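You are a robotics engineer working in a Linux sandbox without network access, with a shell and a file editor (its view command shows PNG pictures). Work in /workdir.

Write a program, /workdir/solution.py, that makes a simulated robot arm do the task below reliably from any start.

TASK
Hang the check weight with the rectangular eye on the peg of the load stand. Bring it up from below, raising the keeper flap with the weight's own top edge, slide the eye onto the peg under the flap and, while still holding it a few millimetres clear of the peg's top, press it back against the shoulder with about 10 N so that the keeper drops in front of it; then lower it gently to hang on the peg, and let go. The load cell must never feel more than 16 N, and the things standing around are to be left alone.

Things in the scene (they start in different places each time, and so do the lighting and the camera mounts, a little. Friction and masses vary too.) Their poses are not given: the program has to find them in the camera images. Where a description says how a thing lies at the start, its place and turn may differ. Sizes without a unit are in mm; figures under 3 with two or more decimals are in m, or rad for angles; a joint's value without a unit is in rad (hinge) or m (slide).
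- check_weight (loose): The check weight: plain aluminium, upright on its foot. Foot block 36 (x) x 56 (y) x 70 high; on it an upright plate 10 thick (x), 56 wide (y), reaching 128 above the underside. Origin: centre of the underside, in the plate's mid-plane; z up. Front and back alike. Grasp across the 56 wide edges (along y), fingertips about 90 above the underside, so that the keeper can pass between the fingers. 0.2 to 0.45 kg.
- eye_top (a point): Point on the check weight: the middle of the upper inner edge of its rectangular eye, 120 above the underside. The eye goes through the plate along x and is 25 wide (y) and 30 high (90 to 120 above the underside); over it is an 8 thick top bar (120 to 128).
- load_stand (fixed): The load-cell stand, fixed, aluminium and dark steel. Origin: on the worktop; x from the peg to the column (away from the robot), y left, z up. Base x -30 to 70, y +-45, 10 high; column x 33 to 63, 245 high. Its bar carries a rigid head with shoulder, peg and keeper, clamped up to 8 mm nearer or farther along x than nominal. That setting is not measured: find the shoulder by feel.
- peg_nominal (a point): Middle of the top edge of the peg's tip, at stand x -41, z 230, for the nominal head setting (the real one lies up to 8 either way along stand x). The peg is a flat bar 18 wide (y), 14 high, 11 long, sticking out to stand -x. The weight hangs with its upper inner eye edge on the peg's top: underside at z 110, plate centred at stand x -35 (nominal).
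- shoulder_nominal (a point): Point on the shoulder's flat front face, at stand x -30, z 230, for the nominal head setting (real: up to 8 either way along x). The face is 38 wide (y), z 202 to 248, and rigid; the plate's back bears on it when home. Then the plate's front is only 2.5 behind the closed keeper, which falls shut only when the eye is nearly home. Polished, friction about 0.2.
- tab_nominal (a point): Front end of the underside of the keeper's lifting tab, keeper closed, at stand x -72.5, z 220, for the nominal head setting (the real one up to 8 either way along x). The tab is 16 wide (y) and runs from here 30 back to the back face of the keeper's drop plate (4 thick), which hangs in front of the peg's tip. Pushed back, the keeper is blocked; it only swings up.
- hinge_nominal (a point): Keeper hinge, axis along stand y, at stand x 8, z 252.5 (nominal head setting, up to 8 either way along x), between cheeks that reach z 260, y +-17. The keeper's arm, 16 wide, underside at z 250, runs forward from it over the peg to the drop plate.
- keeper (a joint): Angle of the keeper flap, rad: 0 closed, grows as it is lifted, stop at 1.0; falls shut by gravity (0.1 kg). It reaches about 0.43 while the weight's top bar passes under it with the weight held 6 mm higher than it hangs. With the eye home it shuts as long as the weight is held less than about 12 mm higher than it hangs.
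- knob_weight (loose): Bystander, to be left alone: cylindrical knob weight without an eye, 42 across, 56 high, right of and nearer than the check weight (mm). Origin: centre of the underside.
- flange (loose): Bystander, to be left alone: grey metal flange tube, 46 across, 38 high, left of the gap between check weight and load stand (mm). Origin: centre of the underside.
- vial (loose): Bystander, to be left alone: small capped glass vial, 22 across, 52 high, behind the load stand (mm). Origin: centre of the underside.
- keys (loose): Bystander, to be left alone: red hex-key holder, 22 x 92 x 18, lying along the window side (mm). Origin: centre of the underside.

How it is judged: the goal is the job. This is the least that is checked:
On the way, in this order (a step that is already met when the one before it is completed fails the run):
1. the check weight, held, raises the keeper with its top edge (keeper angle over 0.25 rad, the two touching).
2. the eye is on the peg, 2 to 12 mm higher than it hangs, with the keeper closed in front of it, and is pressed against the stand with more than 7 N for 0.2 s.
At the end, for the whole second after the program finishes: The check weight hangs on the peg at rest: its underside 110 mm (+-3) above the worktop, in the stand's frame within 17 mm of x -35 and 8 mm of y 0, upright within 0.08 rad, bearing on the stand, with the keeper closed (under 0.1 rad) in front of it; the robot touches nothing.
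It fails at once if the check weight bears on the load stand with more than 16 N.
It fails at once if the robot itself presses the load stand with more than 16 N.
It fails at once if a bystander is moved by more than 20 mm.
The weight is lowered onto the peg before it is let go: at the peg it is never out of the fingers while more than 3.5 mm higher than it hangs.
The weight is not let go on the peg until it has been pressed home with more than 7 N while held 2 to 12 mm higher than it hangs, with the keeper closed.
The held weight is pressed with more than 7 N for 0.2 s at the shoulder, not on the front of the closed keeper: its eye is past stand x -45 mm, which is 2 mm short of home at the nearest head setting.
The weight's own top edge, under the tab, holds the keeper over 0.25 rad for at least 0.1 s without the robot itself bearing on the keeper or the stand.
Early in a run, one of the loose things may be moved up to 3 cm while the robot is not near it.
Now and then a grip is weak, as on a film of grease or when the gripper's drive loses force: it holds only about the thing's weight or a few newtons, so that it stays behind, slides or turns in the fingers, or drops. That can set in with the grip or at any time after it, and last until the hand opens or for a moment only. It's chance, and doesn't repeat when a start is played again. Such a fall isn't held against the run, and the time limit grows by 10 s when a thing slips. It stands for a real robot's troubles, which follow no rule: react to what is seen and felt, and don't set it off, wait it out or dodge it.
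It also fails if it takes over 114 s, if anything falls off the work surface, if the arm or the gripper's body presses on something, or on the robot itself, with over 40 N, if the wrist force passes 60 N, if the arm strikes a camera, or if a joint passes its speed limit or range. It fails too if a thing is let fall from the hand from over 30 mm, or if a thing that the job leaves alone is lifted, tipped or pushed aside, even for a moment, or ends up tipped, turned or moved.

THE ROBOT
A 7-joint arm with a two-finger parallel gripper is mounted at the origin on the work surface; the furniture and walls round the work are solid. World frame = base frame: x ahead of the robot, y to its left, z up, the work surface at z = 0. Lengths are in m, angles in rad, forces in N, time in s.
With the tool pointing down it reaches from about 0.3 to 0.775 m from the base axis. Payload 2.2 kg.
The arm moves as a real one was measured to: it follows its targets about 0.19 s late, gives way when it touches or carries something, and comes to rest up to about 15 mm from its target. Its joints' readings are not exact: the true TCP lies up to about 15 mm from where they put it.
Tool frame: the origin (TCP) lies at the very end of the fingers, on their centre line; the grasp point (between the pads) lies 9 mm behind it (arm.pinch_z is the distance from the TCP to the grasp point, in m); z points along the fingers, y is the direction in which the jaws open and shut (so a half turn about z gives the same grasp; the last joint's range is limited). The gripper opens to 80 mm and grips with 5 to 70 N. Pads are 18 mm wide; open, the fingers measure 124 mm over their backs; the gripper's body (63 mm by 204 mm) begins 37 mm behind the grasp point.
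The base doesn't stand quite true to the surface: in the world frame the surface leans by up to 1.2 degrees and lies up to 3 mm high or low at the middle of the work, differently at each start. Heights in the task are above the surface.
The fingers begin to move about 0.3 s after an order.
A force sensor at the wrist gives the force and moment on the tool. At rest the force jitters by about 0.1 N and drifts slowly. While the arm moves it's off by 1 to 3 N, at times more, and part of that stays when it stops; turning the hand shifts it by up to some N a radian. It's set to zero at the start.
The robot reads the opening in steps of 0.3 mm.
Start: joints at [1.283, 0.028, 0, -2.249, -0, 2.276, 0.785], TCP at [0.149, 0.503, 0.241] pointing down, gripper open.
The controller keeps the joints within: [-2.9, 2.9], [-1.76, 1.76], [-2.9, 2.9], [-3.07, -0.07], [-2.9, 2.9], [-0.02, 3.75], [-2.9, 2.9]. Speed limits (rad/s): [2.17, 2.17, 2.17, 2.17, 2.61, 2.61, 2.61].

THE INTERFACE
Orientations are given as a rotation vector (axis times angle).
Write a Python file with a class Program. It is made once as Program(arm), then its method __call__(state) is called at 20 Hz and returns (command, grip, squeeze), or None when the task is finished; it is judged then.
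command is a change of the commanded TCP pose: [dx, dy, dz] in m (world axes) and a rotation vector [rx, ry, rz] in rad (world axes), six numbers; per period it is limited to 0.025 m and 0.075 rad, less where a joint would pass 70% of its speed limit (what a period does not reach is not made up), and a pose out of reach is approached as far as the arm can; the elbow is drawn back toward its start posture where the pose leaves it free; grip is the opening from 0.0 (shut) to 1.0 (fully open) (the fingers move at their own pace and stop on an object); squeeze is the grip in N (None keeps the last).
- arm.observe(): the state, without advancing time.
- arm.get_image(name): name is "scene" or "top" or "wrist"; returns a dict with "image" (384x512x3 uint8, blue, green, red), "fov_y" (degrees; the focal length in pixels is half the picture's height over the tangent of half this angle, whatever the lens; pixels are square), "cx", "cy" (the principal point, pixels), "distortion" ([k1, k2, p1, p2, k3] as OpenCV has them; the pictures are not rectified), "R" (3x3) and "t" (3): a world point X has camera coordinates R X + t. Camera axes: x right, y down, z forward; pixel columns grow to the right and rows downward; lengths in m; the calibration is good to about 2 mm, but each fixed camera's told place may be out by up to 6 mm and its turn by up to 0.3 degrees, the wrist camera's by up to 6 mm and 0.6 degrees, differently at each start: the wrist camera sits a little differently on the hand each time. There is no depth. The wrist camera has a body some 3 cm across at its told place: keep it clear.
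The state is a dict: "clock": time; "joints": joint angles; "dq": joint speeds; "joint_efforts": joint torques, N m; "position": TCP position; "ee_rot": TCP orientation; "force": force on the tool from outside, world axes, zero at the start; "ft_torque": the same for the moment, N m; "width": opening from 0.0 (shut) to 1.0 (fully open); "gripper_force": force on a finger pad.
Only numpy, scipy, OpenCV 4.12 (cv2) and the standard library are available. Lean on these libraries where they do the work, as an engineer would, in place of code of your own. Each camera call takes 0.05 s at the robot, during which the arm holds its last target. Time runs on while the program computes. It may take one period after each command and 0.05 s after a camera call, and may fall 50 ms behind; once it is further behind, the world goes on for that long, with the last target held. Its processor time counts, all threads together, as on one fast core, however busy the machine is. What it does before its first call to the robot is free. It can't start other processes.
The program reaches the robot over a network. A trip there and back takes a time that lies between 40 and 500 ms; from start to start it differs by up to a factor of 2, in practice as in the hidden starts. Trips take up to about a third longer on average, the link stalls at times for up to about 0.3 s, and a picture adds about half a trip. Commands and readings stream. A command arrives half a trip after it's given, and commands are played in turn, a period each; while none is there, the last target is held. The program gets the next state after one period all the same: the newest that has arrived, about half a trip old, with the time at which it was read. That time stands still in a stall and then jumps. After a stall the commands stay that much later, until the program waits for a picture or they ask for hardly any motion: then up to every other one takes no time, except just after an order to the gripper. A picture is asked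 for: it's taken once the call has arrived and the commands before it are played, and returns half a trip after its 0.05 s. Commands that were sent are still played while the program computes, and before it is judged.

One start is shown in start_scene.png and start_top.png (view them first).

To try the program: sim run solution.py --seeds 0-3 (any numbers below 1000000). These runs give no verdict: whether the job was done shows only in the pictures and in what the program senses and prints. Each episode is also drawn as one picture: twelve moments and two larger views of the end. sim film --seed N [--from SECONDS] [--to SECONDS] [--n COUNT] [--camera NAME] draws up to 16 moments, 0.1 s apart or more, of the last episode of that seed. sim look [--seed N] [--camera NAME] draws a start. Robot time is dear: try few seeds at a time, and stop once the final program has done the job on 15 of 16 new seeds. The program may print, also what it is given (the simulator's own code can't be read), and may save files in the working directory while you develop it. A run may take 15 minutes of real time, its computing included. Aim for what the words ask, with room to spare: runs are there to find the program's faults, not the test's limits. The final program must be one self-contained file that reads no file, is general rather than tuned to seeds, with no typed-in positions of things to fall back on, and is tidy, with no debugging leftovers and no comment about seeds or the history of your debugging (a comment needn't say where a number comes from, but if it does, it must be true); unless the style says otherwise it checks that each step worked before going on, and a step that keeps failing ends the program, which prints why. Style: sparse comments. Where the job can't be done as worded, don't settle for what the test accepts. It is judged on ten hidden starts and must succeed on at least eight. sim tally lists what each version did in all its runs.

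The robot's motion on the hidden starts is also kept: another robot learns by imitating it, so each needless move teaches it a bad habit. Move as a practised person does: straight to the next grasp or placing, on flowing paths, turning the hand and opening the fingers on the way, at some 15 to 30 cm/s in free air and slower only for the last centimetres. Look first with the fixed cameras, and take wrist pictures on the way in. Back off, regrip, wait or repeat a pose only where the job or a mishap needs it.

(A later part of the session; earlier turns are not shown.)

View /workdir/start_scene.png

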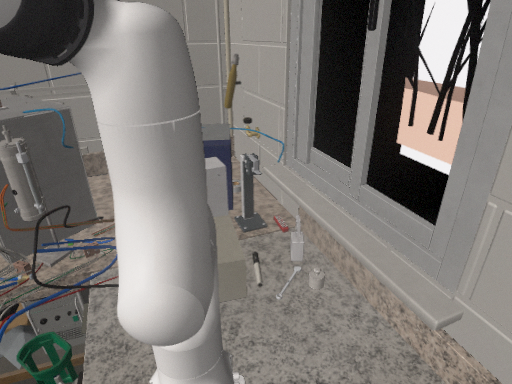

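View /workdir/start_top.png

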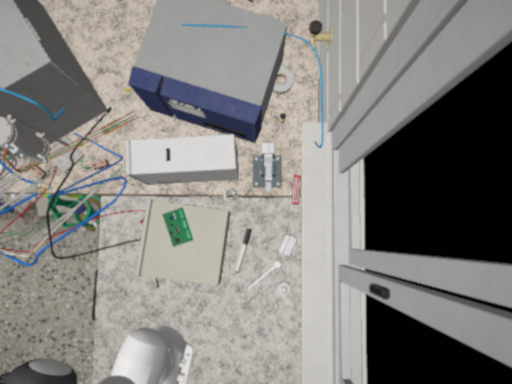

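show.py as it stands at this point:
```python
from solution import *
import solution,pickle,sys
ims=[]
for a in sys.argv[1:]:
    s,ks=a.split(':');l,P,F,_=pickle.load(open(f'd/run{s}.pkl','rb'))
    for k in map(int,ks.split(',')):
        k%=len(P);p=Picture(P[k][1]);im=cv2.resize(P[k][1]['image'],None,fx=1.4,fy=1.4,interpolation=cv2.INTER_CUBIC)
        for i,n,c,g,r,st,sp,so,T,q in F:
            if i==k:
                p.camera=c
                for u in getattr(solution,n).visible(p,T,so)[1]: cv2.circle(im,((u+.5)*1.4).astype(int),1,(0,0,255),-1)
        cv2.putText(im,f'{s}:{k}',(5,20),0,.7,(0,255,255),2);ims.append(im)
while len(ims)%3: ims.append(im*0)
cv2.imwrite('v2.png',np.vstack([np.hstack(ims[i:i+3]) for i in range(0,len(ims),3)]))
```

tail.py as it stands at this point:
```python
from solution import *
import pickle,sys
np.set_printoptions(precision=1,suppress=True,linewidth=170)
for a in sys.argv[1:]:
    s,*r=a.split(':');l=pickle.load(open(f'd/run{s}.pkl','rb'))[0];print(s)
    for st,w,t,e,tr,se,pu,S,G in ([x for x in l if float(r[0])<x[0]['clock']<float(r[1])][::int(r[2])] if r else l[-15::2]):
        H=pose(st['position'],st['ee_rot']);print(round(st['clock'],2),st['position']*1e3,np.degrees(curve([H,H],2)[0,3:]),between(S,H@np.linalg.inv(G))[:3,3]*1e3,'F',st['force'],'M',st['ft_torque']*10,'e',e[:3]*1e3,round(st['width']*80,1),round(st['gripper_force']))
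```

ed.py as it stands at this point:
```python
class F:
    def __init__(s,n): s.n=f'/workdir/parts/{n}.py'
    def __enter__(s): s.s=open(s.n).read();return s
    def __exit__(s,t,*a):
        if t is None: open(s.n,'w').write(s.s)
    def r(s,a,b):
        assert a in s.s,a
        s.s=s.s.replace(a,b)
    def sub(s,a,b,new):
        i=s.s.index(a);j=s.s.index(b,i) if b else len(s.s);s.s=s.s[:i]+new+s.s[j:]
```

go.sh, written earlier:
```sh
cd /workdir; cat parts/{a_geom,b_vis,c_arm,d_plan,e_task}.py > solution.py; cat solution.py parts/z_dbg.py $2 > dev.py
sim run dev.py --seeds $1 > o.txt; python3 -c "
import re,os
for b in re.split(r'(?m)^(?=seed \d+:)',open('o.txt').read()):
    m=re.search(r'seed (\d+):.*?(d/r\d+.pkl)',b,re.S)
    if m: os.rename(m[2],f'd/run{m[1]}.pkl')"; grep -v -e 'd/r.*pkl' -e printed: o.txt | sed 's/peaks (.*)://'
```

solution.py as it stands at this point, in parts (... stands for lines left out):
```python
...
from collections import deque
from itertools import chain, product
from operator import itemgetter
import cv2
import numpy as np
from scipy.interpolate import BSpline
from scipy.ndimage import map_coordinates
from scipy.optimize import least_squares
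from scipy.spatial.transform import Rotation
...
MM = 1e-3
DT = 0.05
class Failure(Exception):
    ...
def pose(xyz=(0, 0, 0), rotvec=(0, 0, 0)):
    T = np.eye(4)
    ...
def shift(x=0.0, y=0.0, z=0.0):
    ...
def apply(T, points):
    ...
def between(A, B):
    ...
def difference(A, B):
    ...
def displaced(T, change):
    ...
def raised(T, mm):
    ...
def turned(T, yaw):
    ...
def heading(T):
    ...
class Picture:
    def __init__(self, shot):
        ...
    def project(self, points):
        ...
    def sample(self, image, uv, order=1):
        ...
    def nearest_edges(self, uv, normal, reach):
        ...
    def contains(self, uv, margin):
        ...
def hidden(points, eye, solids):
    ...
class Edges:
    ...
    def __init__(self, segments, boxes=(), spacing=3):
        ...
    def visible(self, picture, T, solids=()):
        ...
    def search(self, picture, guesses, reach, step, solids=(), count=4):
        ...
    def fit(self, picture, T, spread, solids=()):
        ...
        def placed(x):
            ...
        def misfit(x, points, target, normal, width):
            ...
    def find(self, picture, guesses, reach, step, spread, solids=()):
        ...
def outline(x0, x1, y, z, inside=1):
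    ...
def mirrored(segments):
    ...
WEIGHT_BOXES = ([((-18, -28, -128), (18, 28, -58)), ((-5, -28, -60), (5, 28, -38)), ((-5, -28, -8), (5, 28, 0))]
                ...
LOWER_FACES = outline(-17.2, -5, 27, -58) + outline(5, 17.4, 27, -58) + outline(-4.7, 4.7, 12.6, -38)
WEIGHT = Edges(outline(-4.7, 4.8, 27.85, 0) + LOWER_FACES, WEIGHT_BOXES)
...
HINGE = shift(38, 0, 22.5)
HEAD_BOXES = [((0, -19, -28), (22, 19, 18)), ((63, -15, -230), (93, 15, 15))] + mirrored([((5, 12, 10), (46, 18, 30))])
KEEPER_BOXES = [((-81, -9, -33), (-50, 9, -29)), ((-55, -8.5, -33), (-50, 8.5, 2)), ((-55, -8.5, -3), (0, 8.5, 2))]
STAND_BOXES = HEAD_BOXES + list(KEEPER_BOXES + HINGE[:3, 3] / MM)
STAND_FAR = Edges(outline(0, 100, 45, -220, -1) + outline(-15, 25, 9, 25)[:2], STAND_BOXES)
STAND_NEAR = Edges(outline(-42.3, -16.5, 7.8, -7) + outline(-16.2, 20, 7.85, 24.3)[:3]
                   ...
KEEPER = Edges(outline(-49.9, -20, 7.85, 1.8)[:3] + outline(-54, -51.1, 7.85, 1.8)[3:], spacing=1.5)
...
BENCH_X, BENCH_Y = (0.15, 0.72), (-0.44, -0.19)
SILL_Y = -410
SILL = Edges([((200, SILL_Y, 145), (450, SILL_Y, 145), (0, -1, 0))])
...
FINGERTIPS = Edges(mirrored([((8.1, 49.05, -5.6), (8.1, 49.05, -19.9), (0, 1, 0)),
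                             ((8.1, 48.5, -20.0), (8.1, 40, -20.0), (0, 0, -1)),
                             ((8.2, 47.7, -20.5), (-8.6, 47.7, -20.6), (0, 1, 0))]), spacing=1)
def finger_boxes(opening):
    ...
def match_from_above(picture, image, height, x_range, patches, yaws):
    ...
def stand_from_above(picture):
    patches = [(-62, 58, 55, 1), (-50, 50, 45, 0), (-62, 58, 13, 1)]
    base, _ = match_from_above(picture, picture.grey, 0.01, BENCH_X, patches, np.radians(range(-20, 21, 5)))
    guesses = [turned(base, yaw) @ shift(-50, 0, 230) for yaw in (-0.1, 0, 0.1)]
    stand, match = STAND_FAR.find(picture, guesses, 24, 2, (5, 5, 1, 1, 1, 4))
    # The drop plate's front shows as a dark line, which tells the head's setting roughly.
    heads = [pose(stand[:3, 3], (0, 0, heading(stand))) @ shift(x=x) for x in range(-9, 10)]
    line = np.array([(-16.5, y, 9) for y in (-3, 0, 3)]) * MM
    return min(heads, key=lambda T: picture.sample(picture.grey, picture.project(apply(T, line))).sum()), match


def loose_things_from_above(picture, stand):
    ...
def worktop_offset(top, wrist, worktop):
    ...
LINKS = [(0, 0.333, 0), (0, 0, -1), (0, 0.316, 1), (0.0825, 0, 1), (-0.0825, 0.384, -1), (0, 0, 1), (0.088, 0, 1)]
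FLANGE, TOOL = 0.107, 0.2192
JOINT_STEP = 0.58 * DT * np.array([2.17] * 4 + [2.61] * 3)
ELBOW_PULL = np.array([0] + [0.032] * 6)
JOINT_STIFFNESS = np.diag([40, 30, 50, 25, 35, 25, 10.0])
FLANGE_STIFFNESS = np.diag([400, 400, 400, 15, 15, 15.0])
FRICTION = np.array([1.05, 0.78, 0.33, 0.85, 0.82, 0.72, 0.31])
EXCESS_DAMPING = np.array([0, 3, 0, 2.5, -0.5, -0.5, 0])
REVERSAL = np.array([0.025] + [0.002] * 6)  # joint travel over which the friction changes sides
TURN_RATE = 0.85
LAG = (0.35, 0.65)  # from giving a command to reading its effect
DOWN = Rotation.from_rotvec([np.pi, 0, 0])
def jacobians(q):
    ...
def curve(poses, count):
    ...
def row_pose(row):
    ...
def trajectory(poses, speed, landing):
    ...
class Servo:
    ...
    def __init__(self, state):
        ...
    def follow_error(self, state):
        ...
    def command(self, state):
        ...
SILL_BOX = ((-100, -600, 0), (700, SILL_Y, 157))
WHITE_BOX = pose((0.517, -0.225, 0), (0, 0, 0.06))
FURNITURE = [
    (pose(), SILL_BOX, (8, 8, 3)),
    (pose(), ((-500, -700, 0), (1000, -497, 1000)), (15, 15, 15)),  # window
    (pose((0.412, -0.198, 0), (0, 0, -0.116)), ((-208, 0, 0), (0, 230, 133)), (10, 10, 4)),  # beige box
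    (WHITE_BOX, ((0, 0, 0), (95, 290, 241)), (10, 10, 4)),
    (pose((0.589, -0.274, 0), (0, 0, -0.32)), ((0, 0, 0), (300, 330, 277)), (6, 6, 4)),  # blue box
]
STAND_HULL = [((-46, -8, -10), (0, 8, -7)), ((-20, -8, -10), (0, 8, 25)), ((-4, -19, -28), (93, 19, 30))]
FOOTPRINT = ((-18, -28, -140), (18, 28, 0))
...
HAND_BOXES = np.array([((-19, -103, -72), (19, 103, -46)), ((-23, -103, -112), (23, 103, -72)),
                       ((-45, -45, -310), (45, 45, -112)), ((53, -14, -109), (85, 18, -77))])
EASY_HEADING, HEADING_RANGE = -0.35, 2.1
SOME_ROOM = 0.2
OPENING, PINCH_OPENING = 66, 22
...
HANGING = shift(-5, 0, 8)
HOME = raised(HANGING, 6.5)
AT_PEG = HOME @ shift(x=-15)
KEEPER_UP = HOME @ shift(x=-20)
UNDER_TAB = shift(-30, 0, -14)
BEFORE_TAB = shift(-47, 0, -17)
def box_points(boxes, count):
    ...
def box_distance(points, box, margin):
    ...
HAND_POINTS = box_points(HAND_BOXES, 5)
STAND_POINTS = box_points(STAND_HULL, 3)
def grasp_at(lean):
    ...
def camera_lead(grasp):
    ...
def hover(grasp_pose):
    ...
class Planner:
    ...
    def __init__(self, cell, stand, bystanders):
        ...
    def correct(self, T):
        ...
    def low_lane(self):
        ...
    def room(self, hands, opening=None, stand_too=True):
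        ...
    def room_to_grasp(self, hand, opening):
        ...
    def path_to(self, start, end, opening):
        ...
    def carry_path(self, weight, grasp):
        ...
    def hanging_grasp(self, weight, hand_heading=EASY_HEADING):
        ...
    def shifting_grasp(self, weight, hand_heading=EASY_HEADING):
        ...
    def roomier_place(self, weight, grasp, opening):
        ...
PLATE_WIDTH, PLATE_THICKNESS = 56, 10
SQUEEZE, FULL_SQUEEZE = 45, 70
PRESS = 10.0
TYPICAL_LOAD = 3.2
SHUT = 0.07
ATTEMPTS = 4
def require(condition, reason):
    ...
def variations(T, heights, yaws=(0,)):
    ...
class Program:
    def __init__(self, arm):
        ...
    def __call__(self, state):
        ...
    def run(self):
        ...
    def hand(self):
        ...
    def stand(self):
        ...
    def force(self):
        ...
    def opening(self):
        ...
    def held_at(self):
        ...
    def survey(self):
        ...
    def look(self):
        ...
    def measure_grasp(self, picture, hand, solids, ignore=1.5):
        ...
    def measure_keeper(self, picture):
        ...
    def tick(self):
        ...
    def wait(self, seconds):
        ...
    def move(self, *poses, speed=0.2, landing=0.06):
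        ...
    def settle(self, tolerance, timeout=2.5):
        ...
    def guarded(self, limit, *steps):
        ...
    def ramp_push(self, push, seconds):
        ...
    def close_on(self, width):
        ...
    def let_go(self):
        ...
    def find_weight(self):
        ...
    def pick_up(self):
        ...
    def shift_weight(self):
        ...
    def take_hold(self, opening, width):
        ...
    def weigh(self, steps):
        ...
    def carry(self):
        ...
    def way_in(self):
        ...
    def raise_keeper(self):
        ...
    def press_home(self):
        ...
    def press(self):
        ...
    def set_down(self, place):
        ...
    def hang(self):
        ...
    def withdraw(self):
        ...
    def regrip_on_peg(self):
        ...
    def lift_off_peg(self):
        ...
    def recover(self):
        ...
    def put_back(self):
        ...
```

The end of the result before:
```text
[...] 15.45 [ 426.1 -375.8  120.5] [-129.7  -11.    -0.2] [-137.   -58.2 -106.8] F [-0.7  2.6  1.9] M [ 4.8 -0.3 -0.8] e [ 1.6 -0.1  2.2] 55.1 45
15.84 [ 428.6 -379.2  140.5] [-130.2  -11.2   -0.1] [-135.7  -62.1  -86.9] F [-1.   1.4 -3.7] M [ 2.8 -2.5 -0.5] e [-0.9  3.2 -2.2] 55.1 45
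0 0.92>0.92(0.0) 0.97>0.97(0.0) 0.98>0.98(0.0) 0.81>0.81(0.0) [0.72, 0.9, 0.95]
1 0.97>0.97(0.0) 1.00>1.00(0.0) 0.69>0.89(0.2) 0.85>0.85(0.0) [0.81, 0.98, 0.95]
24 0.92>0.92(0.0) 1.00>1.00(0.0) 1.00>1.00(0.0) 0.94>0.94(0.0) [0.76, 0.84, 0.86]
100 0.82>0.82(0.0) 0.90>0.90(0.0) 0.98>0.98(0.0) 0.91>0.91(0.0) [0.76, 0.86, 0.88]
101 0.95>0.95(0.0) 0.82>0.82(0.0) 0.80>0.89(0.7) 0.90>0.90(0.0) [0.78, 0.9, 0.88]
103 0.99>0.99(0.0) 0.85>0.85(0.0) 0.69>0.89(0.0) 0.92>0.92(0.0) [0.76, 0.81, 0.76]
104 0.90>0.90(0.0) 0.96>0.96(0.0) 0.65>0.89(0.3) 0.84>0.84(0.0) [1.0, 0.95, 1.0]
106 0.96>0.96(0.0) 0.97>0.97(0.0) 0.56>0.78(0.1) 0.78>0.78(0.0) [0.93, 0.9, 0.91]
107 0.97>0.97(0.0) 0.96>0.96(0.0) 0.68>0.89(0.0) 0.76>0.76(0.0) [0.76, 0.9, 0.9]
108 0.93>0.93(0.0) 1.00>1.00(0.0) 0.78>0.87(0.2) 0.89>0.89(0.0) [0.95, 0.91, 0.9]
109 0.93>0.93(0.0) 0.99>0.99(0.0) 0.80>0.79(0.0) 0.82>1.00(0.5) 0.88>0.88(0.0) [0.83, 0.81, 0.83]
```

```bash
cd /workdir; awk 'length>120' solution.py; grep -n -i -e "print(" -e pickle -e seed -e "open(" solution.py; python3 - <<'E'
import ast,re
s=open('solution.py').read();t=ast.parse(s)
n={x.name for x in ast.walk(t) if isinstance(x,ast.FunctionDef)}|{x.id for x in ast.walk(t) if isinstance(x,ast.Name)}
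print('used once:',[k for k in n if len(re.findall(r'\b%s\b'%k,s))==1])
E
md5sum solution.py; sim run solution.py --seeds 500-515 > final.txt; grep -v printed: final.txt | sed 's/peaks (.*)://'; python3 - <<'E'
import re,cv2,numpy as np
ims=[]
for s,f in re.findall(r'seed (\d+) drawn, picture: (\S+)',open('final.txt').read()):
    im=cv2.imread(f)[675:,:600][:,80:520].copy();cv2.putText(im,s,(5,40),0,.9,(0,255,255),2);ims.append(im)
while len(ims)%4: ims.append(im*0)
cv2.imwrite('v.png',np.vstack([np.hstack(ims[i:i+4]) for i in range(0,len(ims),4)]))
E
```

View /workdir/v.png

```text
617:            print(f"Stopped: {failure}.")
638:                print(f"Attempt {attempt}: {failure}.")
645:        print("The weight hangs on the peg behind the closed keeper.")
930:            print(f"While lowering: {failure}.")
968:                print(f"While putting it down: {failure}.")
used once: ['Exception', '__call__', 'next', 'slice', 'bool', 'str', 'StopIteration']
8dac6815d3afc1b4fae56a353decb7c9  solution.py
seed 500: ran (28.97 s, 0.85 s of it while the program computed)
   {'wrist_N': 9.23, 'joint_speed': 0.37}
    The weight hangs on the peg behind the closed keeper.
seed 501: ran (46.15 s, 1.25 s of it while the program computed)
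   {'wrist_N': 10.5, 'joint_speed': 0.52}
    Attempt 1: the weight slipped out of the fingers.
    The weight hangs on the peg behind the closed keeper.
seed 502: ran (30.28 s, 2.57 s of it while the program computed)
   {'wrist_N': 3.6, 'joint_speed': 0.58}
    Attempt 1: the hand does not get down to the weight.
    Attempt 2: the weight is not seen standing; it may have fallen over.
    Attempt 3: the weight is not seen standing; it may have fallen over.
    Attempt 4: the weight is not seen standing; it may have fallen over.
    Stopped: the weight was not pressed home in 4 attempts.
seed 503: ran (27.87 s, 0.85 s of it while the program computed)
   {'wrist_N': 10.02, 'joint_speed': 0.37}
    The weight hangs on the peg behind the closed keeper.
seed 504: ran (40.62 s, 1.2 s of it while the program computed)
   {'wrist_N': 9.57, 'joint_speed': 0.45}
    The weight hangs on the peg behind the closed keeper.
seed 505: ran (28.76 s, 0.86 s of it while the program computed)
   {'wrist_N': 10.0, 'joint_speed': 0.26}
    The weight hangs on the peg behind the closed keeper.
seed 506: ran (28.09 s, 0.91 s of it while the program computed)
   {'wrist_N': 11.31, 'joint_speed': 0.49}
    The weight hangs on the peg behind the closed keeper.
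seed 507: ran (42.33 s, 1.01 s of it while the program computed)
   {'wrist_N': 9.91, 'joint_speed': 0.67}
    The weight hangs on the peg behind the closed keeper.
seed 508: ran (38.08 s, 0.99 s of it while the program computed)
   {'wrist_N': 11.59, 'joint_speed': 0.61}
    The weight hangs on the peg behind the closed keeper.
seed 509: ran (40.98 s, 0.96 s of it while the program computed)
   {'wrist_N': 9.62, 'joint_speed': 0.63}
    The weight hangs on the peg behind the closed keeper.
seed 510: ran (25.87 s, 0.87 s of it while the program computed)
   {'wrist_N': 9.97, 'joint_speed': 0.46}
    The weight hangs on the peg behind the closed keeper.
seed 511: ran (1.88 s, 0.08 s of it while the program computed)
   {'wrist_N': 0.04, 'joint_speed': 0.0}
    Stopped: the top camera does not see the stand.
seed 512: ran (28.5 s, 0.85 s of it while the program computed)
   {'wrist_N': 9.74, 'joint_speed': 0.4}
    The weight hangs on the peg behind the closed keeper.
seed 513: ran (28.52 s, 0.83 s of it while the program computed)
   {'wrist_N': 9.66, 'joint_speed': 0.67}
    The weight hangs on the peg behind the closed keeper.
seed 514: ran (29.52 s, 0.87 s of it while the program computed)
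   {'wrist_N': 9.95, 'joint_speed': 0.53}
    The weight hangs on the peg behind the closed keeper.
seed 515: ran (42.46 s, 0.91 s of it while the program computed)
   {'wrist_N': 10.08, 'joint_speed': 0.59}
    The weight hangs on the peg behind the closed keeper.
seed 500 drawn, picture: /workdir/pics/film_100_500.png
seed 501 drawn, picture: /workdir/pics/film_100_501.png
seed 502 drawn, picture: /workdir/pics/film_100_502.png
seed 503 drawn, picture: /workdir/pics/film_100_503.png
seed 504 drawn, picture: /workdir/pics/film_100_504.png
seed 505 drawn, picture: /workdir/pics/film_100_505.png
seed 506 drawn, picture: /workdir/pics/film_100_506.png
seed 507 drawn, picture: /workdir/pics/film_100_507.png
seed 508 drawn, picture: /workdir/pics/film_100_508.png
seed 509 drawn, picture: /workdir/pics/film_100_509.png
seed 510 drawn, picture: /workdir/pics/film_100_510.png
seed 512 drawn, picture: /workdir/pics/film_100_512.png
seed 513 drawn, picture: /workdir/pics/film_100_513.png
seed 514 drawn, picture: /workdir/pics/film_100_514.png
seed 515 drawn, picture: /workdir/pics/film_100_515.png
16 run
```

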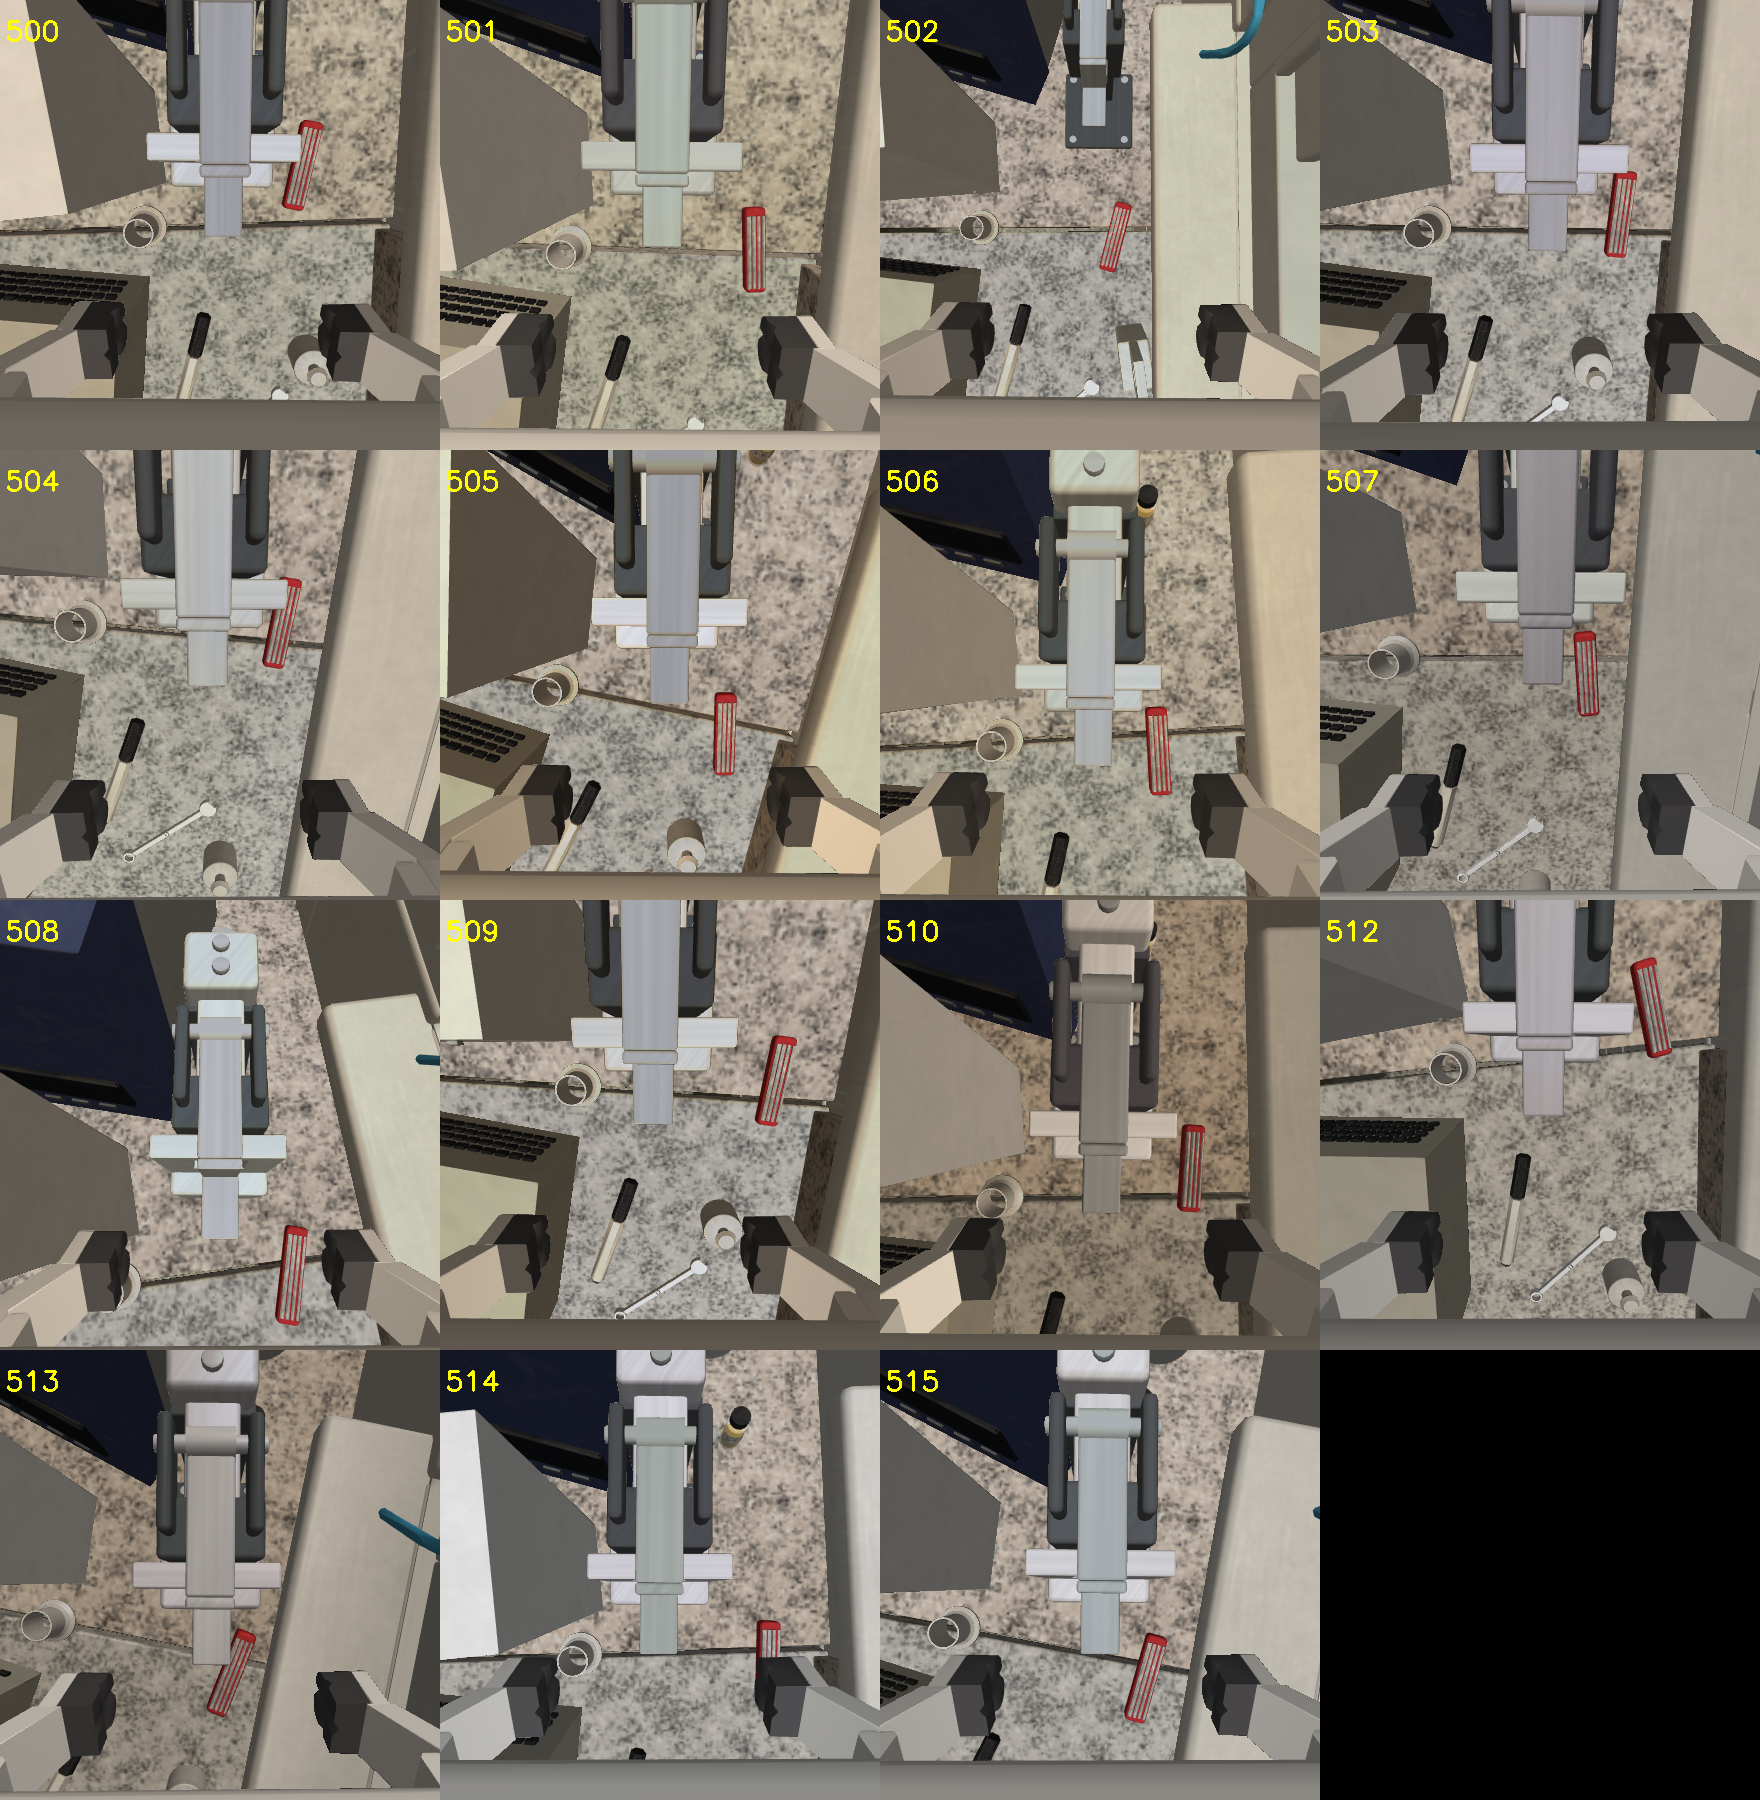

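```bash
cd /workdir; bash go.sh 502,511 | grep -v drawn; python3 show.py 502:2,3,4 511:0; python3 tail.py 502:7:18:10;python3 - <<'E'
from solution import *
import pickle
for s in (502,511):
  for f in pickle.load(open(f'd/run{s}.pkl','rb'))[2][:7]: print(s,f[0],f[1],(f[8][:3,3]*1e3).round(),np.degrees(Rotation.from_matrix(f[8][:3,:3]).as_euler('ZYX')).round(1),round(f[9],2))
E
```

View /workdir/v2.png

```text
seed 502: ran (30.46 s, 2.85 s of it while the program computed)
   {'wrist_N': 3.6, 'joint_speed': 0.57}
    SHIFT
    Attempt 1: the hand does not get down to the weight.
    released
      fit 4 WEIGHT [ 456.2 -321.8  134.3    0.7   -1.     1.4] 0.58
      fit 4 WEIGHT [ 507.9 -401.9  180.3   -2.1    1.9  -84.2] 0.45
    Attempt 2: the weight is not seen standing; it may have fallen over.
    released
      fit 5 WEIGHT [ 484.8 -361.4  129.     2.3    2.8    1.8] 0.43
      fit 5 WEIGHT [ 578.2 -313.4  111.3   -0.9   -0.2   78.4] 0.48
    Attempt 3: the weight is not seen standing; it may have fallen over.
    released
      fit 6 WEIGHT [ 443.  -348.   154.3   -3.     3.1   -1.4] 0.47
      fit 6 WEIGHT [ 516.4 -410.7  173.     1.5    2.8  -90.6] 0.54
    Attempt 4: the weight is not seen standing; it may have fallen over.
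    released
    Stopped: the weight was not pressed home in 4 attempts.
seed 511: stopped at 0.50 s: the program stopped with an error, or used up its computing time (0.5 s)
   {'wrist_N': 0.04, 'joint_speed': 0.0}
    Traceback (most recent call last):
      File "/workdir/dev.py", line 1032, in __call__
        v=s.servo;s.log.append((s.state,v.wanted,v.target,v.error,v.trim,v.sense,v.push.copy(),s.stand,s.grasp))
                                                                                               ^^^^^^^
      File "/workdir/dev.py", line 655, in stand
        return self.planner.stand
               ^^^^^^^^^^^^^^^^^^
    AttributeError: 'NoneType' object has no attribute 'stand'
      fit 0 STAND_FAR [  72.1 -394.4  229.8    2.3    0.5    0.1] 0.34
    Stopped: the top camera does not see the stand.
2 run
502
7.47 [ 331. -392.  170.] [-90.3 -19.9  -0.2] [-247.5  -36.4  -51.5] F [ 0.4 -0.3  0.1] M [ 5.  -0.3 -0. ] e [1.  5.  2.9] 80.0 0
8.12 [ 331.  -392.2  170.1] [-90.1 -20.2  -0.4] [-247.4  -36.5  -51.3] F [ 0.4 -0.3  0.1] M [ 4.9 -0.4 -0. ] e [0.2 4.4 2.8] 80.0 0
8.63 [ 322.4 -395.9  169.3] [-85.9 -32.8  -6.2] [-255.   -37.6  -51.1] F [1.  0.2 0.6] M [ 8.1 -1.3  0. ] e [1.5 0.9 3.6] 69.9 0
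9.13 [ 322.4 -406.   173.6] [-80.7 -45.9 -13.4] [-254.   -44.7  -46.3] F [ 0.6  0.2 -0.5] M [10.7 -2.3  0.2] e [-6.5  3.3 -8.2] 69.9 0
9.63 [ 324.  -411.8  172.5] [-79.8 -46.5 -14.5] [-252.2  -50.3  -47.4] F [ 0.5  0.3 -0.4] M [11.  -2.3  0.1] e [-10.6   6.7 -31.6] 69.9 0
10.61 [ 319.8 -413.5  170.6] [-80.  -46.2 -14.4] [-256.3  -52.1  -49.3] F [ 0.5  0.1 -0.2] M [11.  -2.3  0. ] e [ -6.4   8.4 -29.7] 69.9 0
11.13 [ 321.  -412.4  170.4] [-80.  -46.2 -14.4] [-255.2  -51.   -49.6] F [ 0.7  0.3 -0.1] M [10.9 -2.3 -0. ] e [ -7.5   7.3 -29.5] 69.9 0
11.62 [ 321.5 -412.1  170.2] [-79.9 -46.2 -14.4] [-254.7  -50.6  -49.7] F [ 0.4  0.2 -0.1] M [10.9 -2.3 -0.1] e [ -7.5   6.9 -43.7] 69.9 0
12.13 [ 322.4 -413.2  175.2] [-80.3 -46.6 -13.7] [-253.9  -51.7  -44.7] F [ 0.9  0.5 -0. ] M [11.  -2.2  0. ] e [ -8.4   8.1 -58.7] 69.9 0
12.62 [ 320.8 -411.6  185.4] [-80.7 -47.4 -13.1] [-255.7  -50.   -34.5] F [ 0.9  0.  -0.1] M [11.1 -2.1  0.1] e [ -6.8   6.4 -68.9] 69.9 0
13.13 [ 320.3 -410.5  191. ] [-80.8 -48.  -13. ] [-256.4  -48.8  -28.9] F [ 0.7  0.4 -0.1] M [11.2 -2.1  0.1] e [ -6.2   5.3 -74.5] 69.9 0
13.63 [ 320.4 -410.6  191.6] [-80.8 -48.1 -13. ] [-256.3  -48.9  -28.3] F [ 0.5  0.3 -0.1] M [11.2 -2.  -0.1] e [ -6.3   5.4 -75.1] 69.9 0
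14.12 [ 320.6 -410.7  192.6] [-80.9 -48.2 -12.9] [-256.1  -49.   -27.3] F [ 0.5  0.1 -0.2] M [11.2 -2.1 -0. ] e [ -6.5   5.5 -76. ] 69.9 0
14.63 [ 328.8 -421.1  272. ] [-80.7 -47.8 -13.6] [-248.4  -59.8   52.2] F [ 2.3 -0.1  2.4] M [ 9.3 -2.5  0.7] e [ -4.8  12.1 -53.1] 69.9 0
15.12 [ 350.7 -413.3  332.3] [-62.  -44.8 -15.3] [-226.7  -52.5  112.7] F [ 0.4 -0.1 -0.2] M [10.7  1.  -0.1] e [ -2.9  15.2 -85.5] 69.9 0
15.59 [ 372.  -399.5  334.5] [-43.1 -37.4 -15.8] [-204.1  -39.1  114.9] F [ 0.4  0.7 -0.1] M [9.2 3.4 0.3] e [ -4.6  10.3 -83.2] 69.9 0
16.13 [ 375.7 -395.5  333.2] [-38.1 -35.4 -16.1] [-200.   -35.1  113.5] F [-0.1  0.7  0.3] M [ 8.6  4.  -0. ] e [ 14.4  16.6 -81.7] 69.9 0
16.63 [ 379.1 -393.4  334.2] [-35.1 -34.3 -16.3] [-196.3  -33.   114.6] F [ 0.4  0.3 -0.2] M [8.3 4.1 0.1] e [ 36.7  26.2 -82.7] 69.9 0
17.13 [ 384.3 -389.6  335.4] [-30.8 -32.9 -16.5] [-190.8  -29.   115.8] F [ 0.3  0.2 -0.3] M [7.9 4.5 0.1] e [ 41.4  26.9 -83.9] 69.9 0
17.62 [ 389.4 -385.8  334.5] [-26.1 -31.5 -16.2] [-185.4  -25.   114.9] F [ 0.2 -0.1  0.2] M [7.3 4.9 0.1] e [ 36.5  23.2 -83. ] 69.9 0
502 0 STAND_FAR [ 579. -357.  230.] [-0.6 -0.5  0.6] 0.98
502 0 SILL [-14.  -1.   0.] [0. 0. 0.] 1.0
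502 1 FINGERTIPS [151. 506. 237.] [ 73.   -0.  179.7] 1.0
502 2 WEIGHT [ 314. -405.  131.] [-82.   -0.2  -0.6] 0.92
502 3 WEIGHT [ 314. -405.  130.] [-82.   -0.3  -0.5] 0.91
502 4 WEIGHT [ 456. -322.  134.] [ 1.4 -1.   0.6] 0.58
502 4 WEIGHT [ 508. -402.  180.] [-84.2  -0.1  -2.6] 0.45
Traceback (most recent call last):
  File "/workdir/show.py", line 5, in <module>
    s,ks=a.split(':');l,P,F,_=pickle.load(open(f'd/run{s}.pkl','rb'))
                                          ~~~~^^^^^^^^^^^^^^^^^^^^^^
FileNotFoundError: [Errno 2] No such file or directory: 'd/run511.pkl'
Traceback (most recent call last):
  File "<stdin>", line 4, in <module>
FileNotFoundError: [Errno 2] No such file or directory: 'd/run511.pkl'
```

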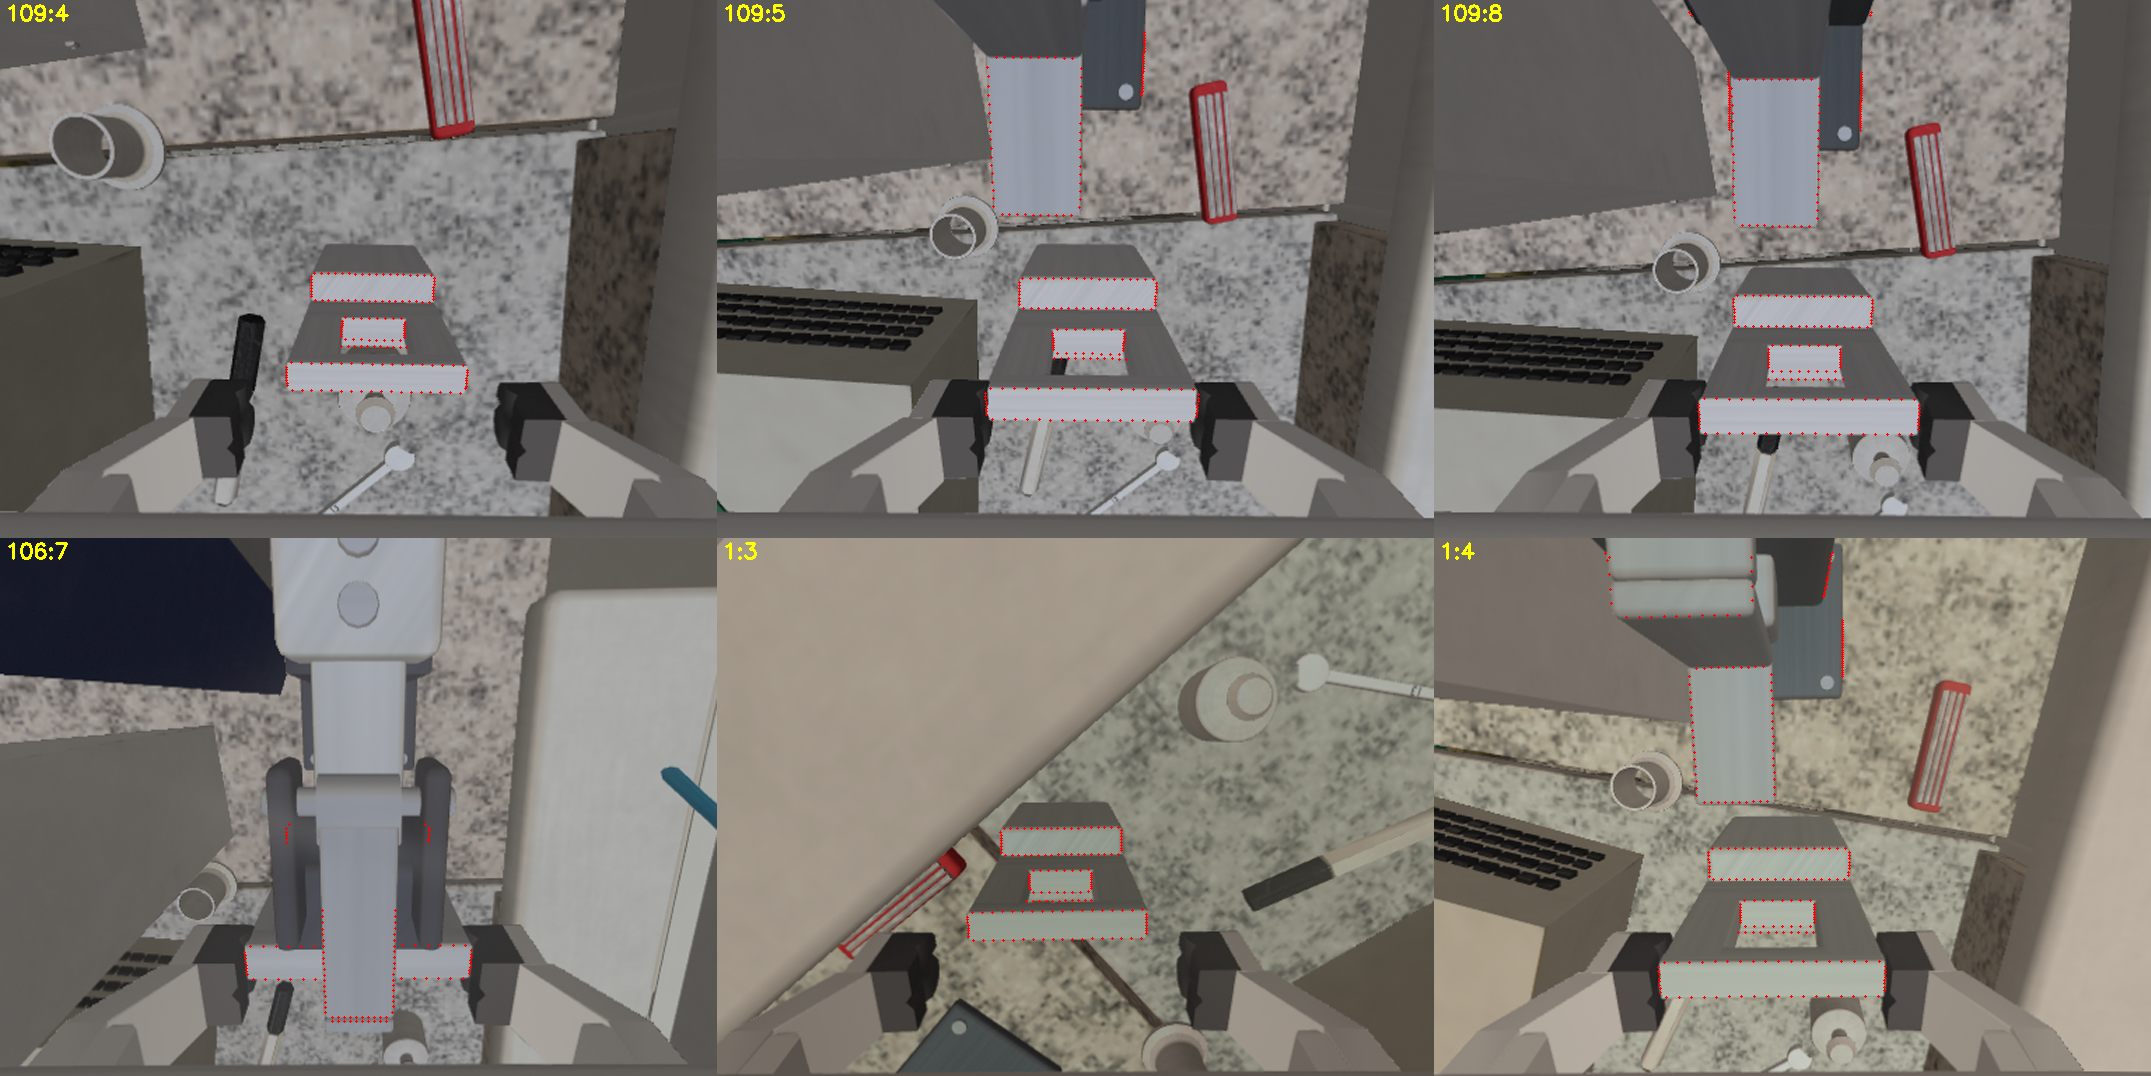

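```bash
cd /workdir; python3 - <<'E'
from ed import F
with F('b_vis') as f:
    f.sub("    base, _ = match_from_above","    # The drop",'''    yaws = np.radians(range(-20, 21, 5))
    base, _ = match_from_above(picture, picture.grey, 0.01, (0.3, BENCH_X[1]), patches, yaws)
    nearby = [turned(base, yaw) @ shift(-50, 0, 230) for yaw in (-0.1, 0, 0.1)]
    anywhere = [pose((BENCH_X[1] - 0.18, np.mean(BENCH_Y), 0.23), (0, 0, yaw)) for yaw in yaws]
    for guesses, reach, step in ((nearby, 24, 2), (anywhere, 130, 2.5)):
        stand, match = STAND_FAR.find(picture, guesses, reach, step, (5, 5, 1, 1, 1, 4))
        if match > 0.75:
            break
''')
E
cat parts/{a_geom,b_vis,c_arm,d_plan,e_task}.py > solution.py; mkdir -p lk; for s in 511 $(seq 2000 2079); do f=$(sim look --seed $s --camera top | cut -d' ' -f2); mv $f lk/$s.png; done
cat > t9.py <<'E'
from solution import *
import pickle,glob,kin
np.set_printoptions(precision=2,suppress=True,linewidth=170)
l,P,F,m=pickle.load(open('d/run502.pkl','rb'))
for x in l:
    if 9<x[0]['clock']<14 and int(x[0]['clock']*20)%16==0: q=x[0]['joints'];print(q,np.linalg.norm(kin.fk(q,frames=True)[5,:3,3]-[0,0,.333]))
c=pickle.load(open('d/s2.pkl','rb'))['top'];ims=[];R=[]
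for f in sorted(glob.glob('lk/*')):
    c['image']=cv2.imread(f);p=Picture(c);S,a=stand_from_above(p);W,b,B=loose_things_from_above(p,S);R.append((a,b))
    if a<.8 or b<.75: print(f,a,b,S[:3,3],W[:3,3])
    im=cv2.resize(c['image'][115:270,225:315],None,fx=1.6,fy=1.6,interpolation=cv2.INTER_CUBIC)
    for T,sg in((S,outline(0,100,45,-220)[:2]+outline(-42,-16,8,-7)),(W,outline(-18,18,28,-58))):
        for s in sg:
            u=((p.project(apply(T,np.array(s[:2])*MM))-[225,115]+.5)*1.6).astype(int);cv2.line(im,u[0],u[1],(0,0,255))
    ims.append(im)
print(np.min(R,0));ims+=[im*0]*3;cv2.imwrite('v.png',np.vstack([np.hstack(ims[i:i+14]) for i in range(0,84,14)]))
E
OPENBLAS_NUM_THREADS=1 python3 t9.py
```

View /workdir/v.png

```text
[-0.6   0.11 -0.18 -2.45 -1.55  2.51  2.86] 0.39662577678358374
[-0.74  0.11 -0.05 -2.46 -1.56  2.5   2.87] 0.3957789371177899
[-0.91  0.11  0.12 -2.46 -1.57  2.49  2.87] 0.39577841324479346
[-0.99  0.06  0.2  -2.48 -1.58  2.49  2.87] 0.38899123783139045
[-1.01  0.05  0.22 -2.48 -1.58  2.48  2.87] 0.38861251852877043
lk/2003.png 0.9770992366412213 0.6576558947563171 [ 0.51 -0.32  0.23] [ 0.41 -0.3   0.13]
[0.84 0.66]
```

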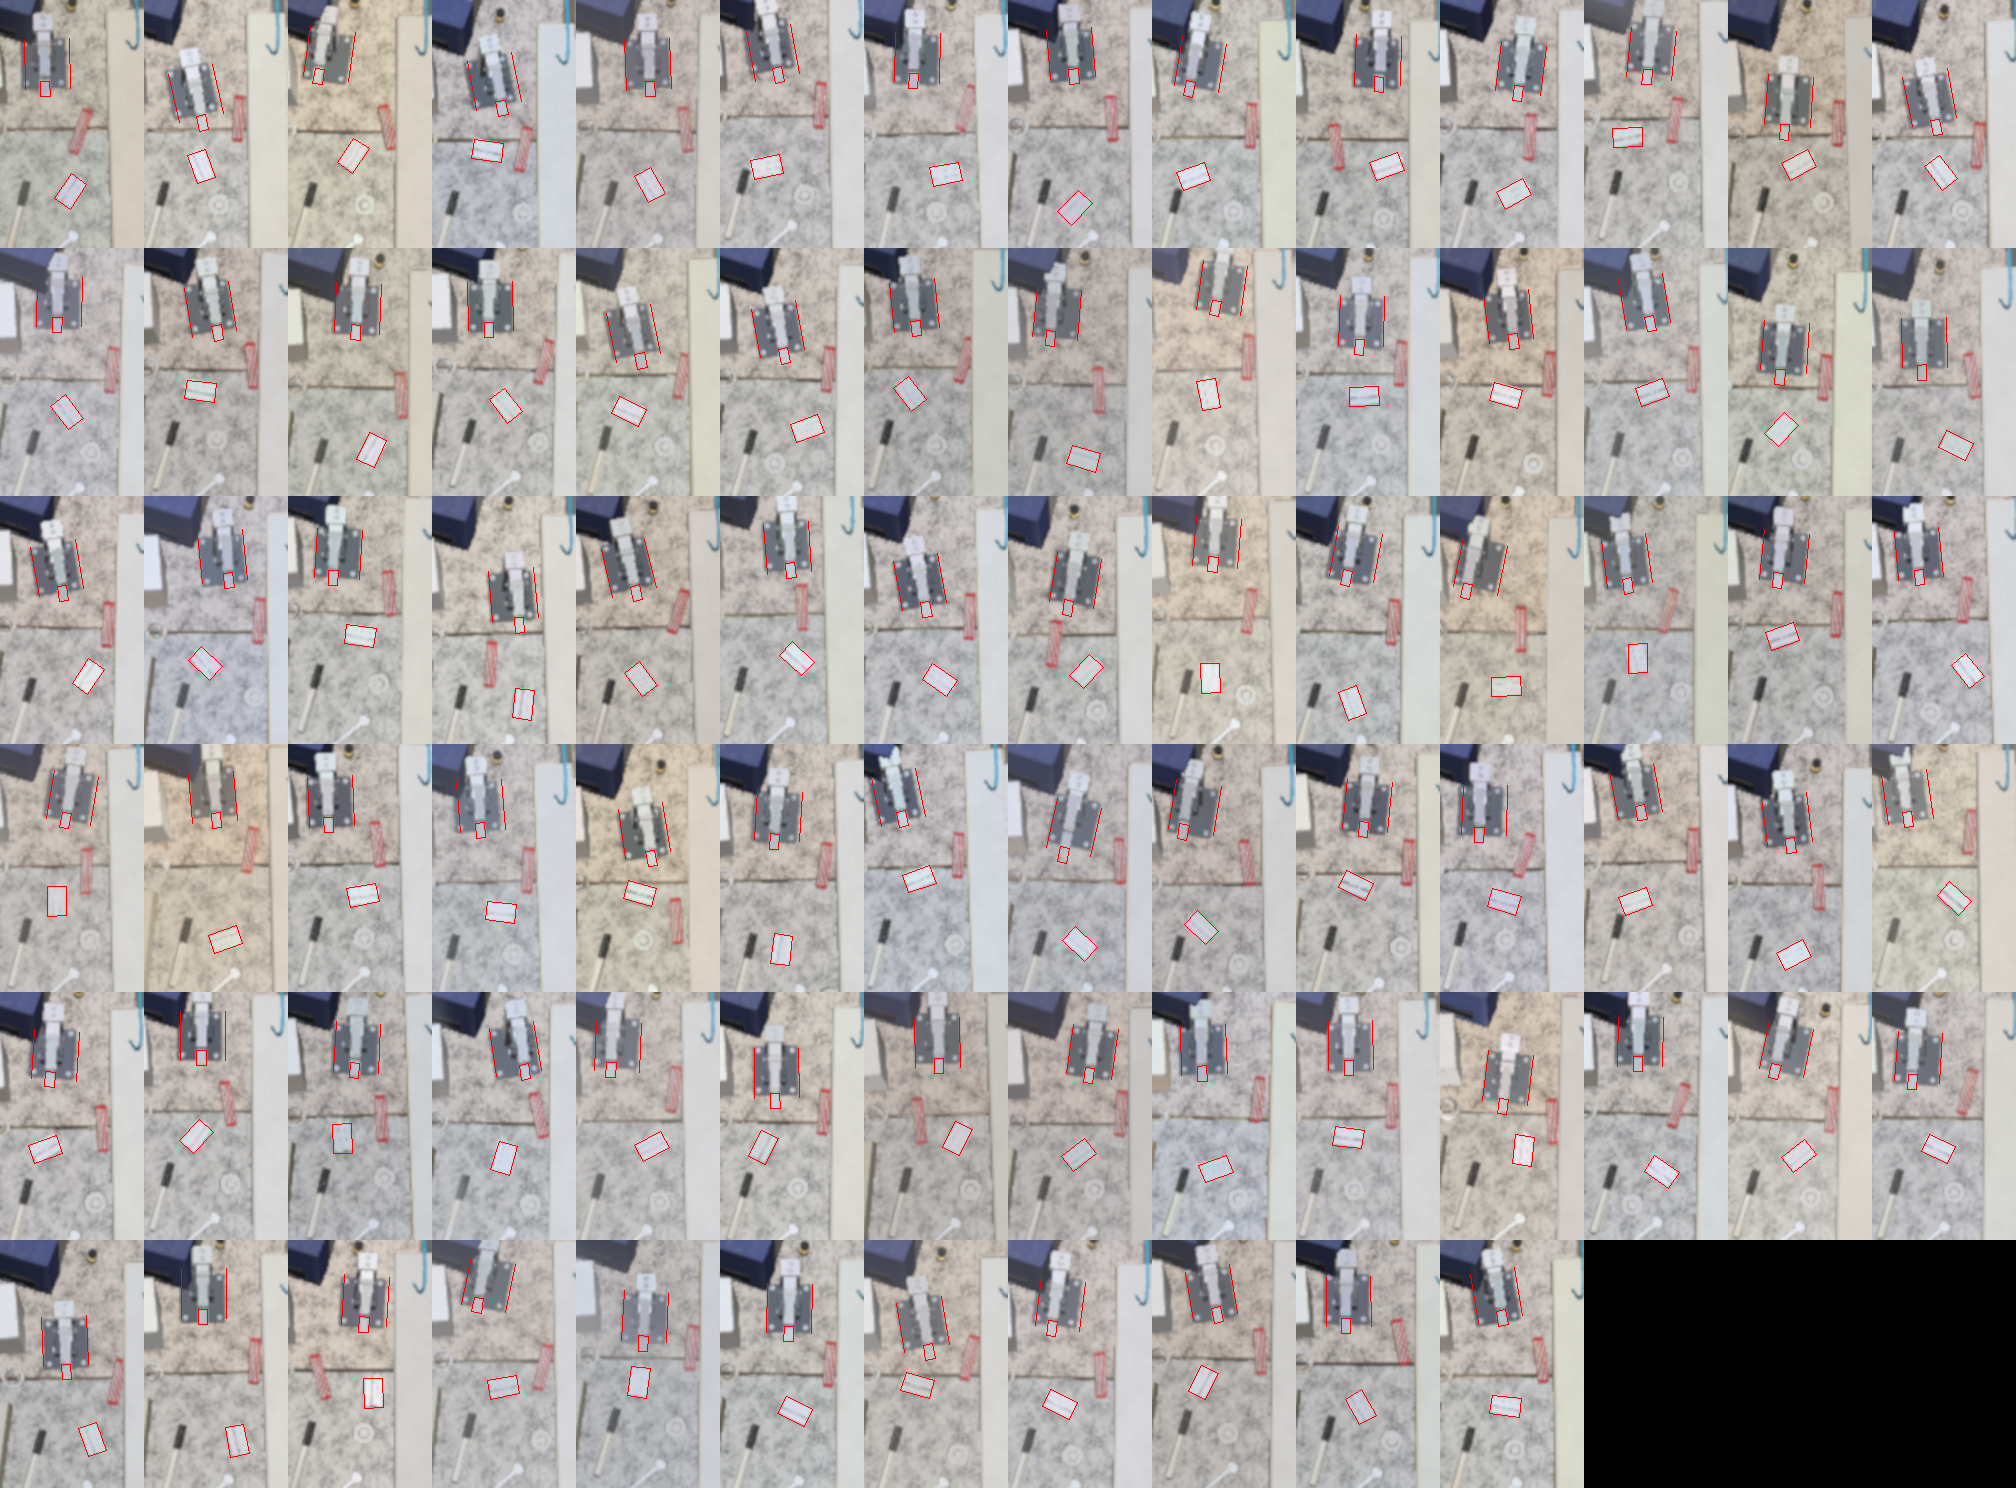

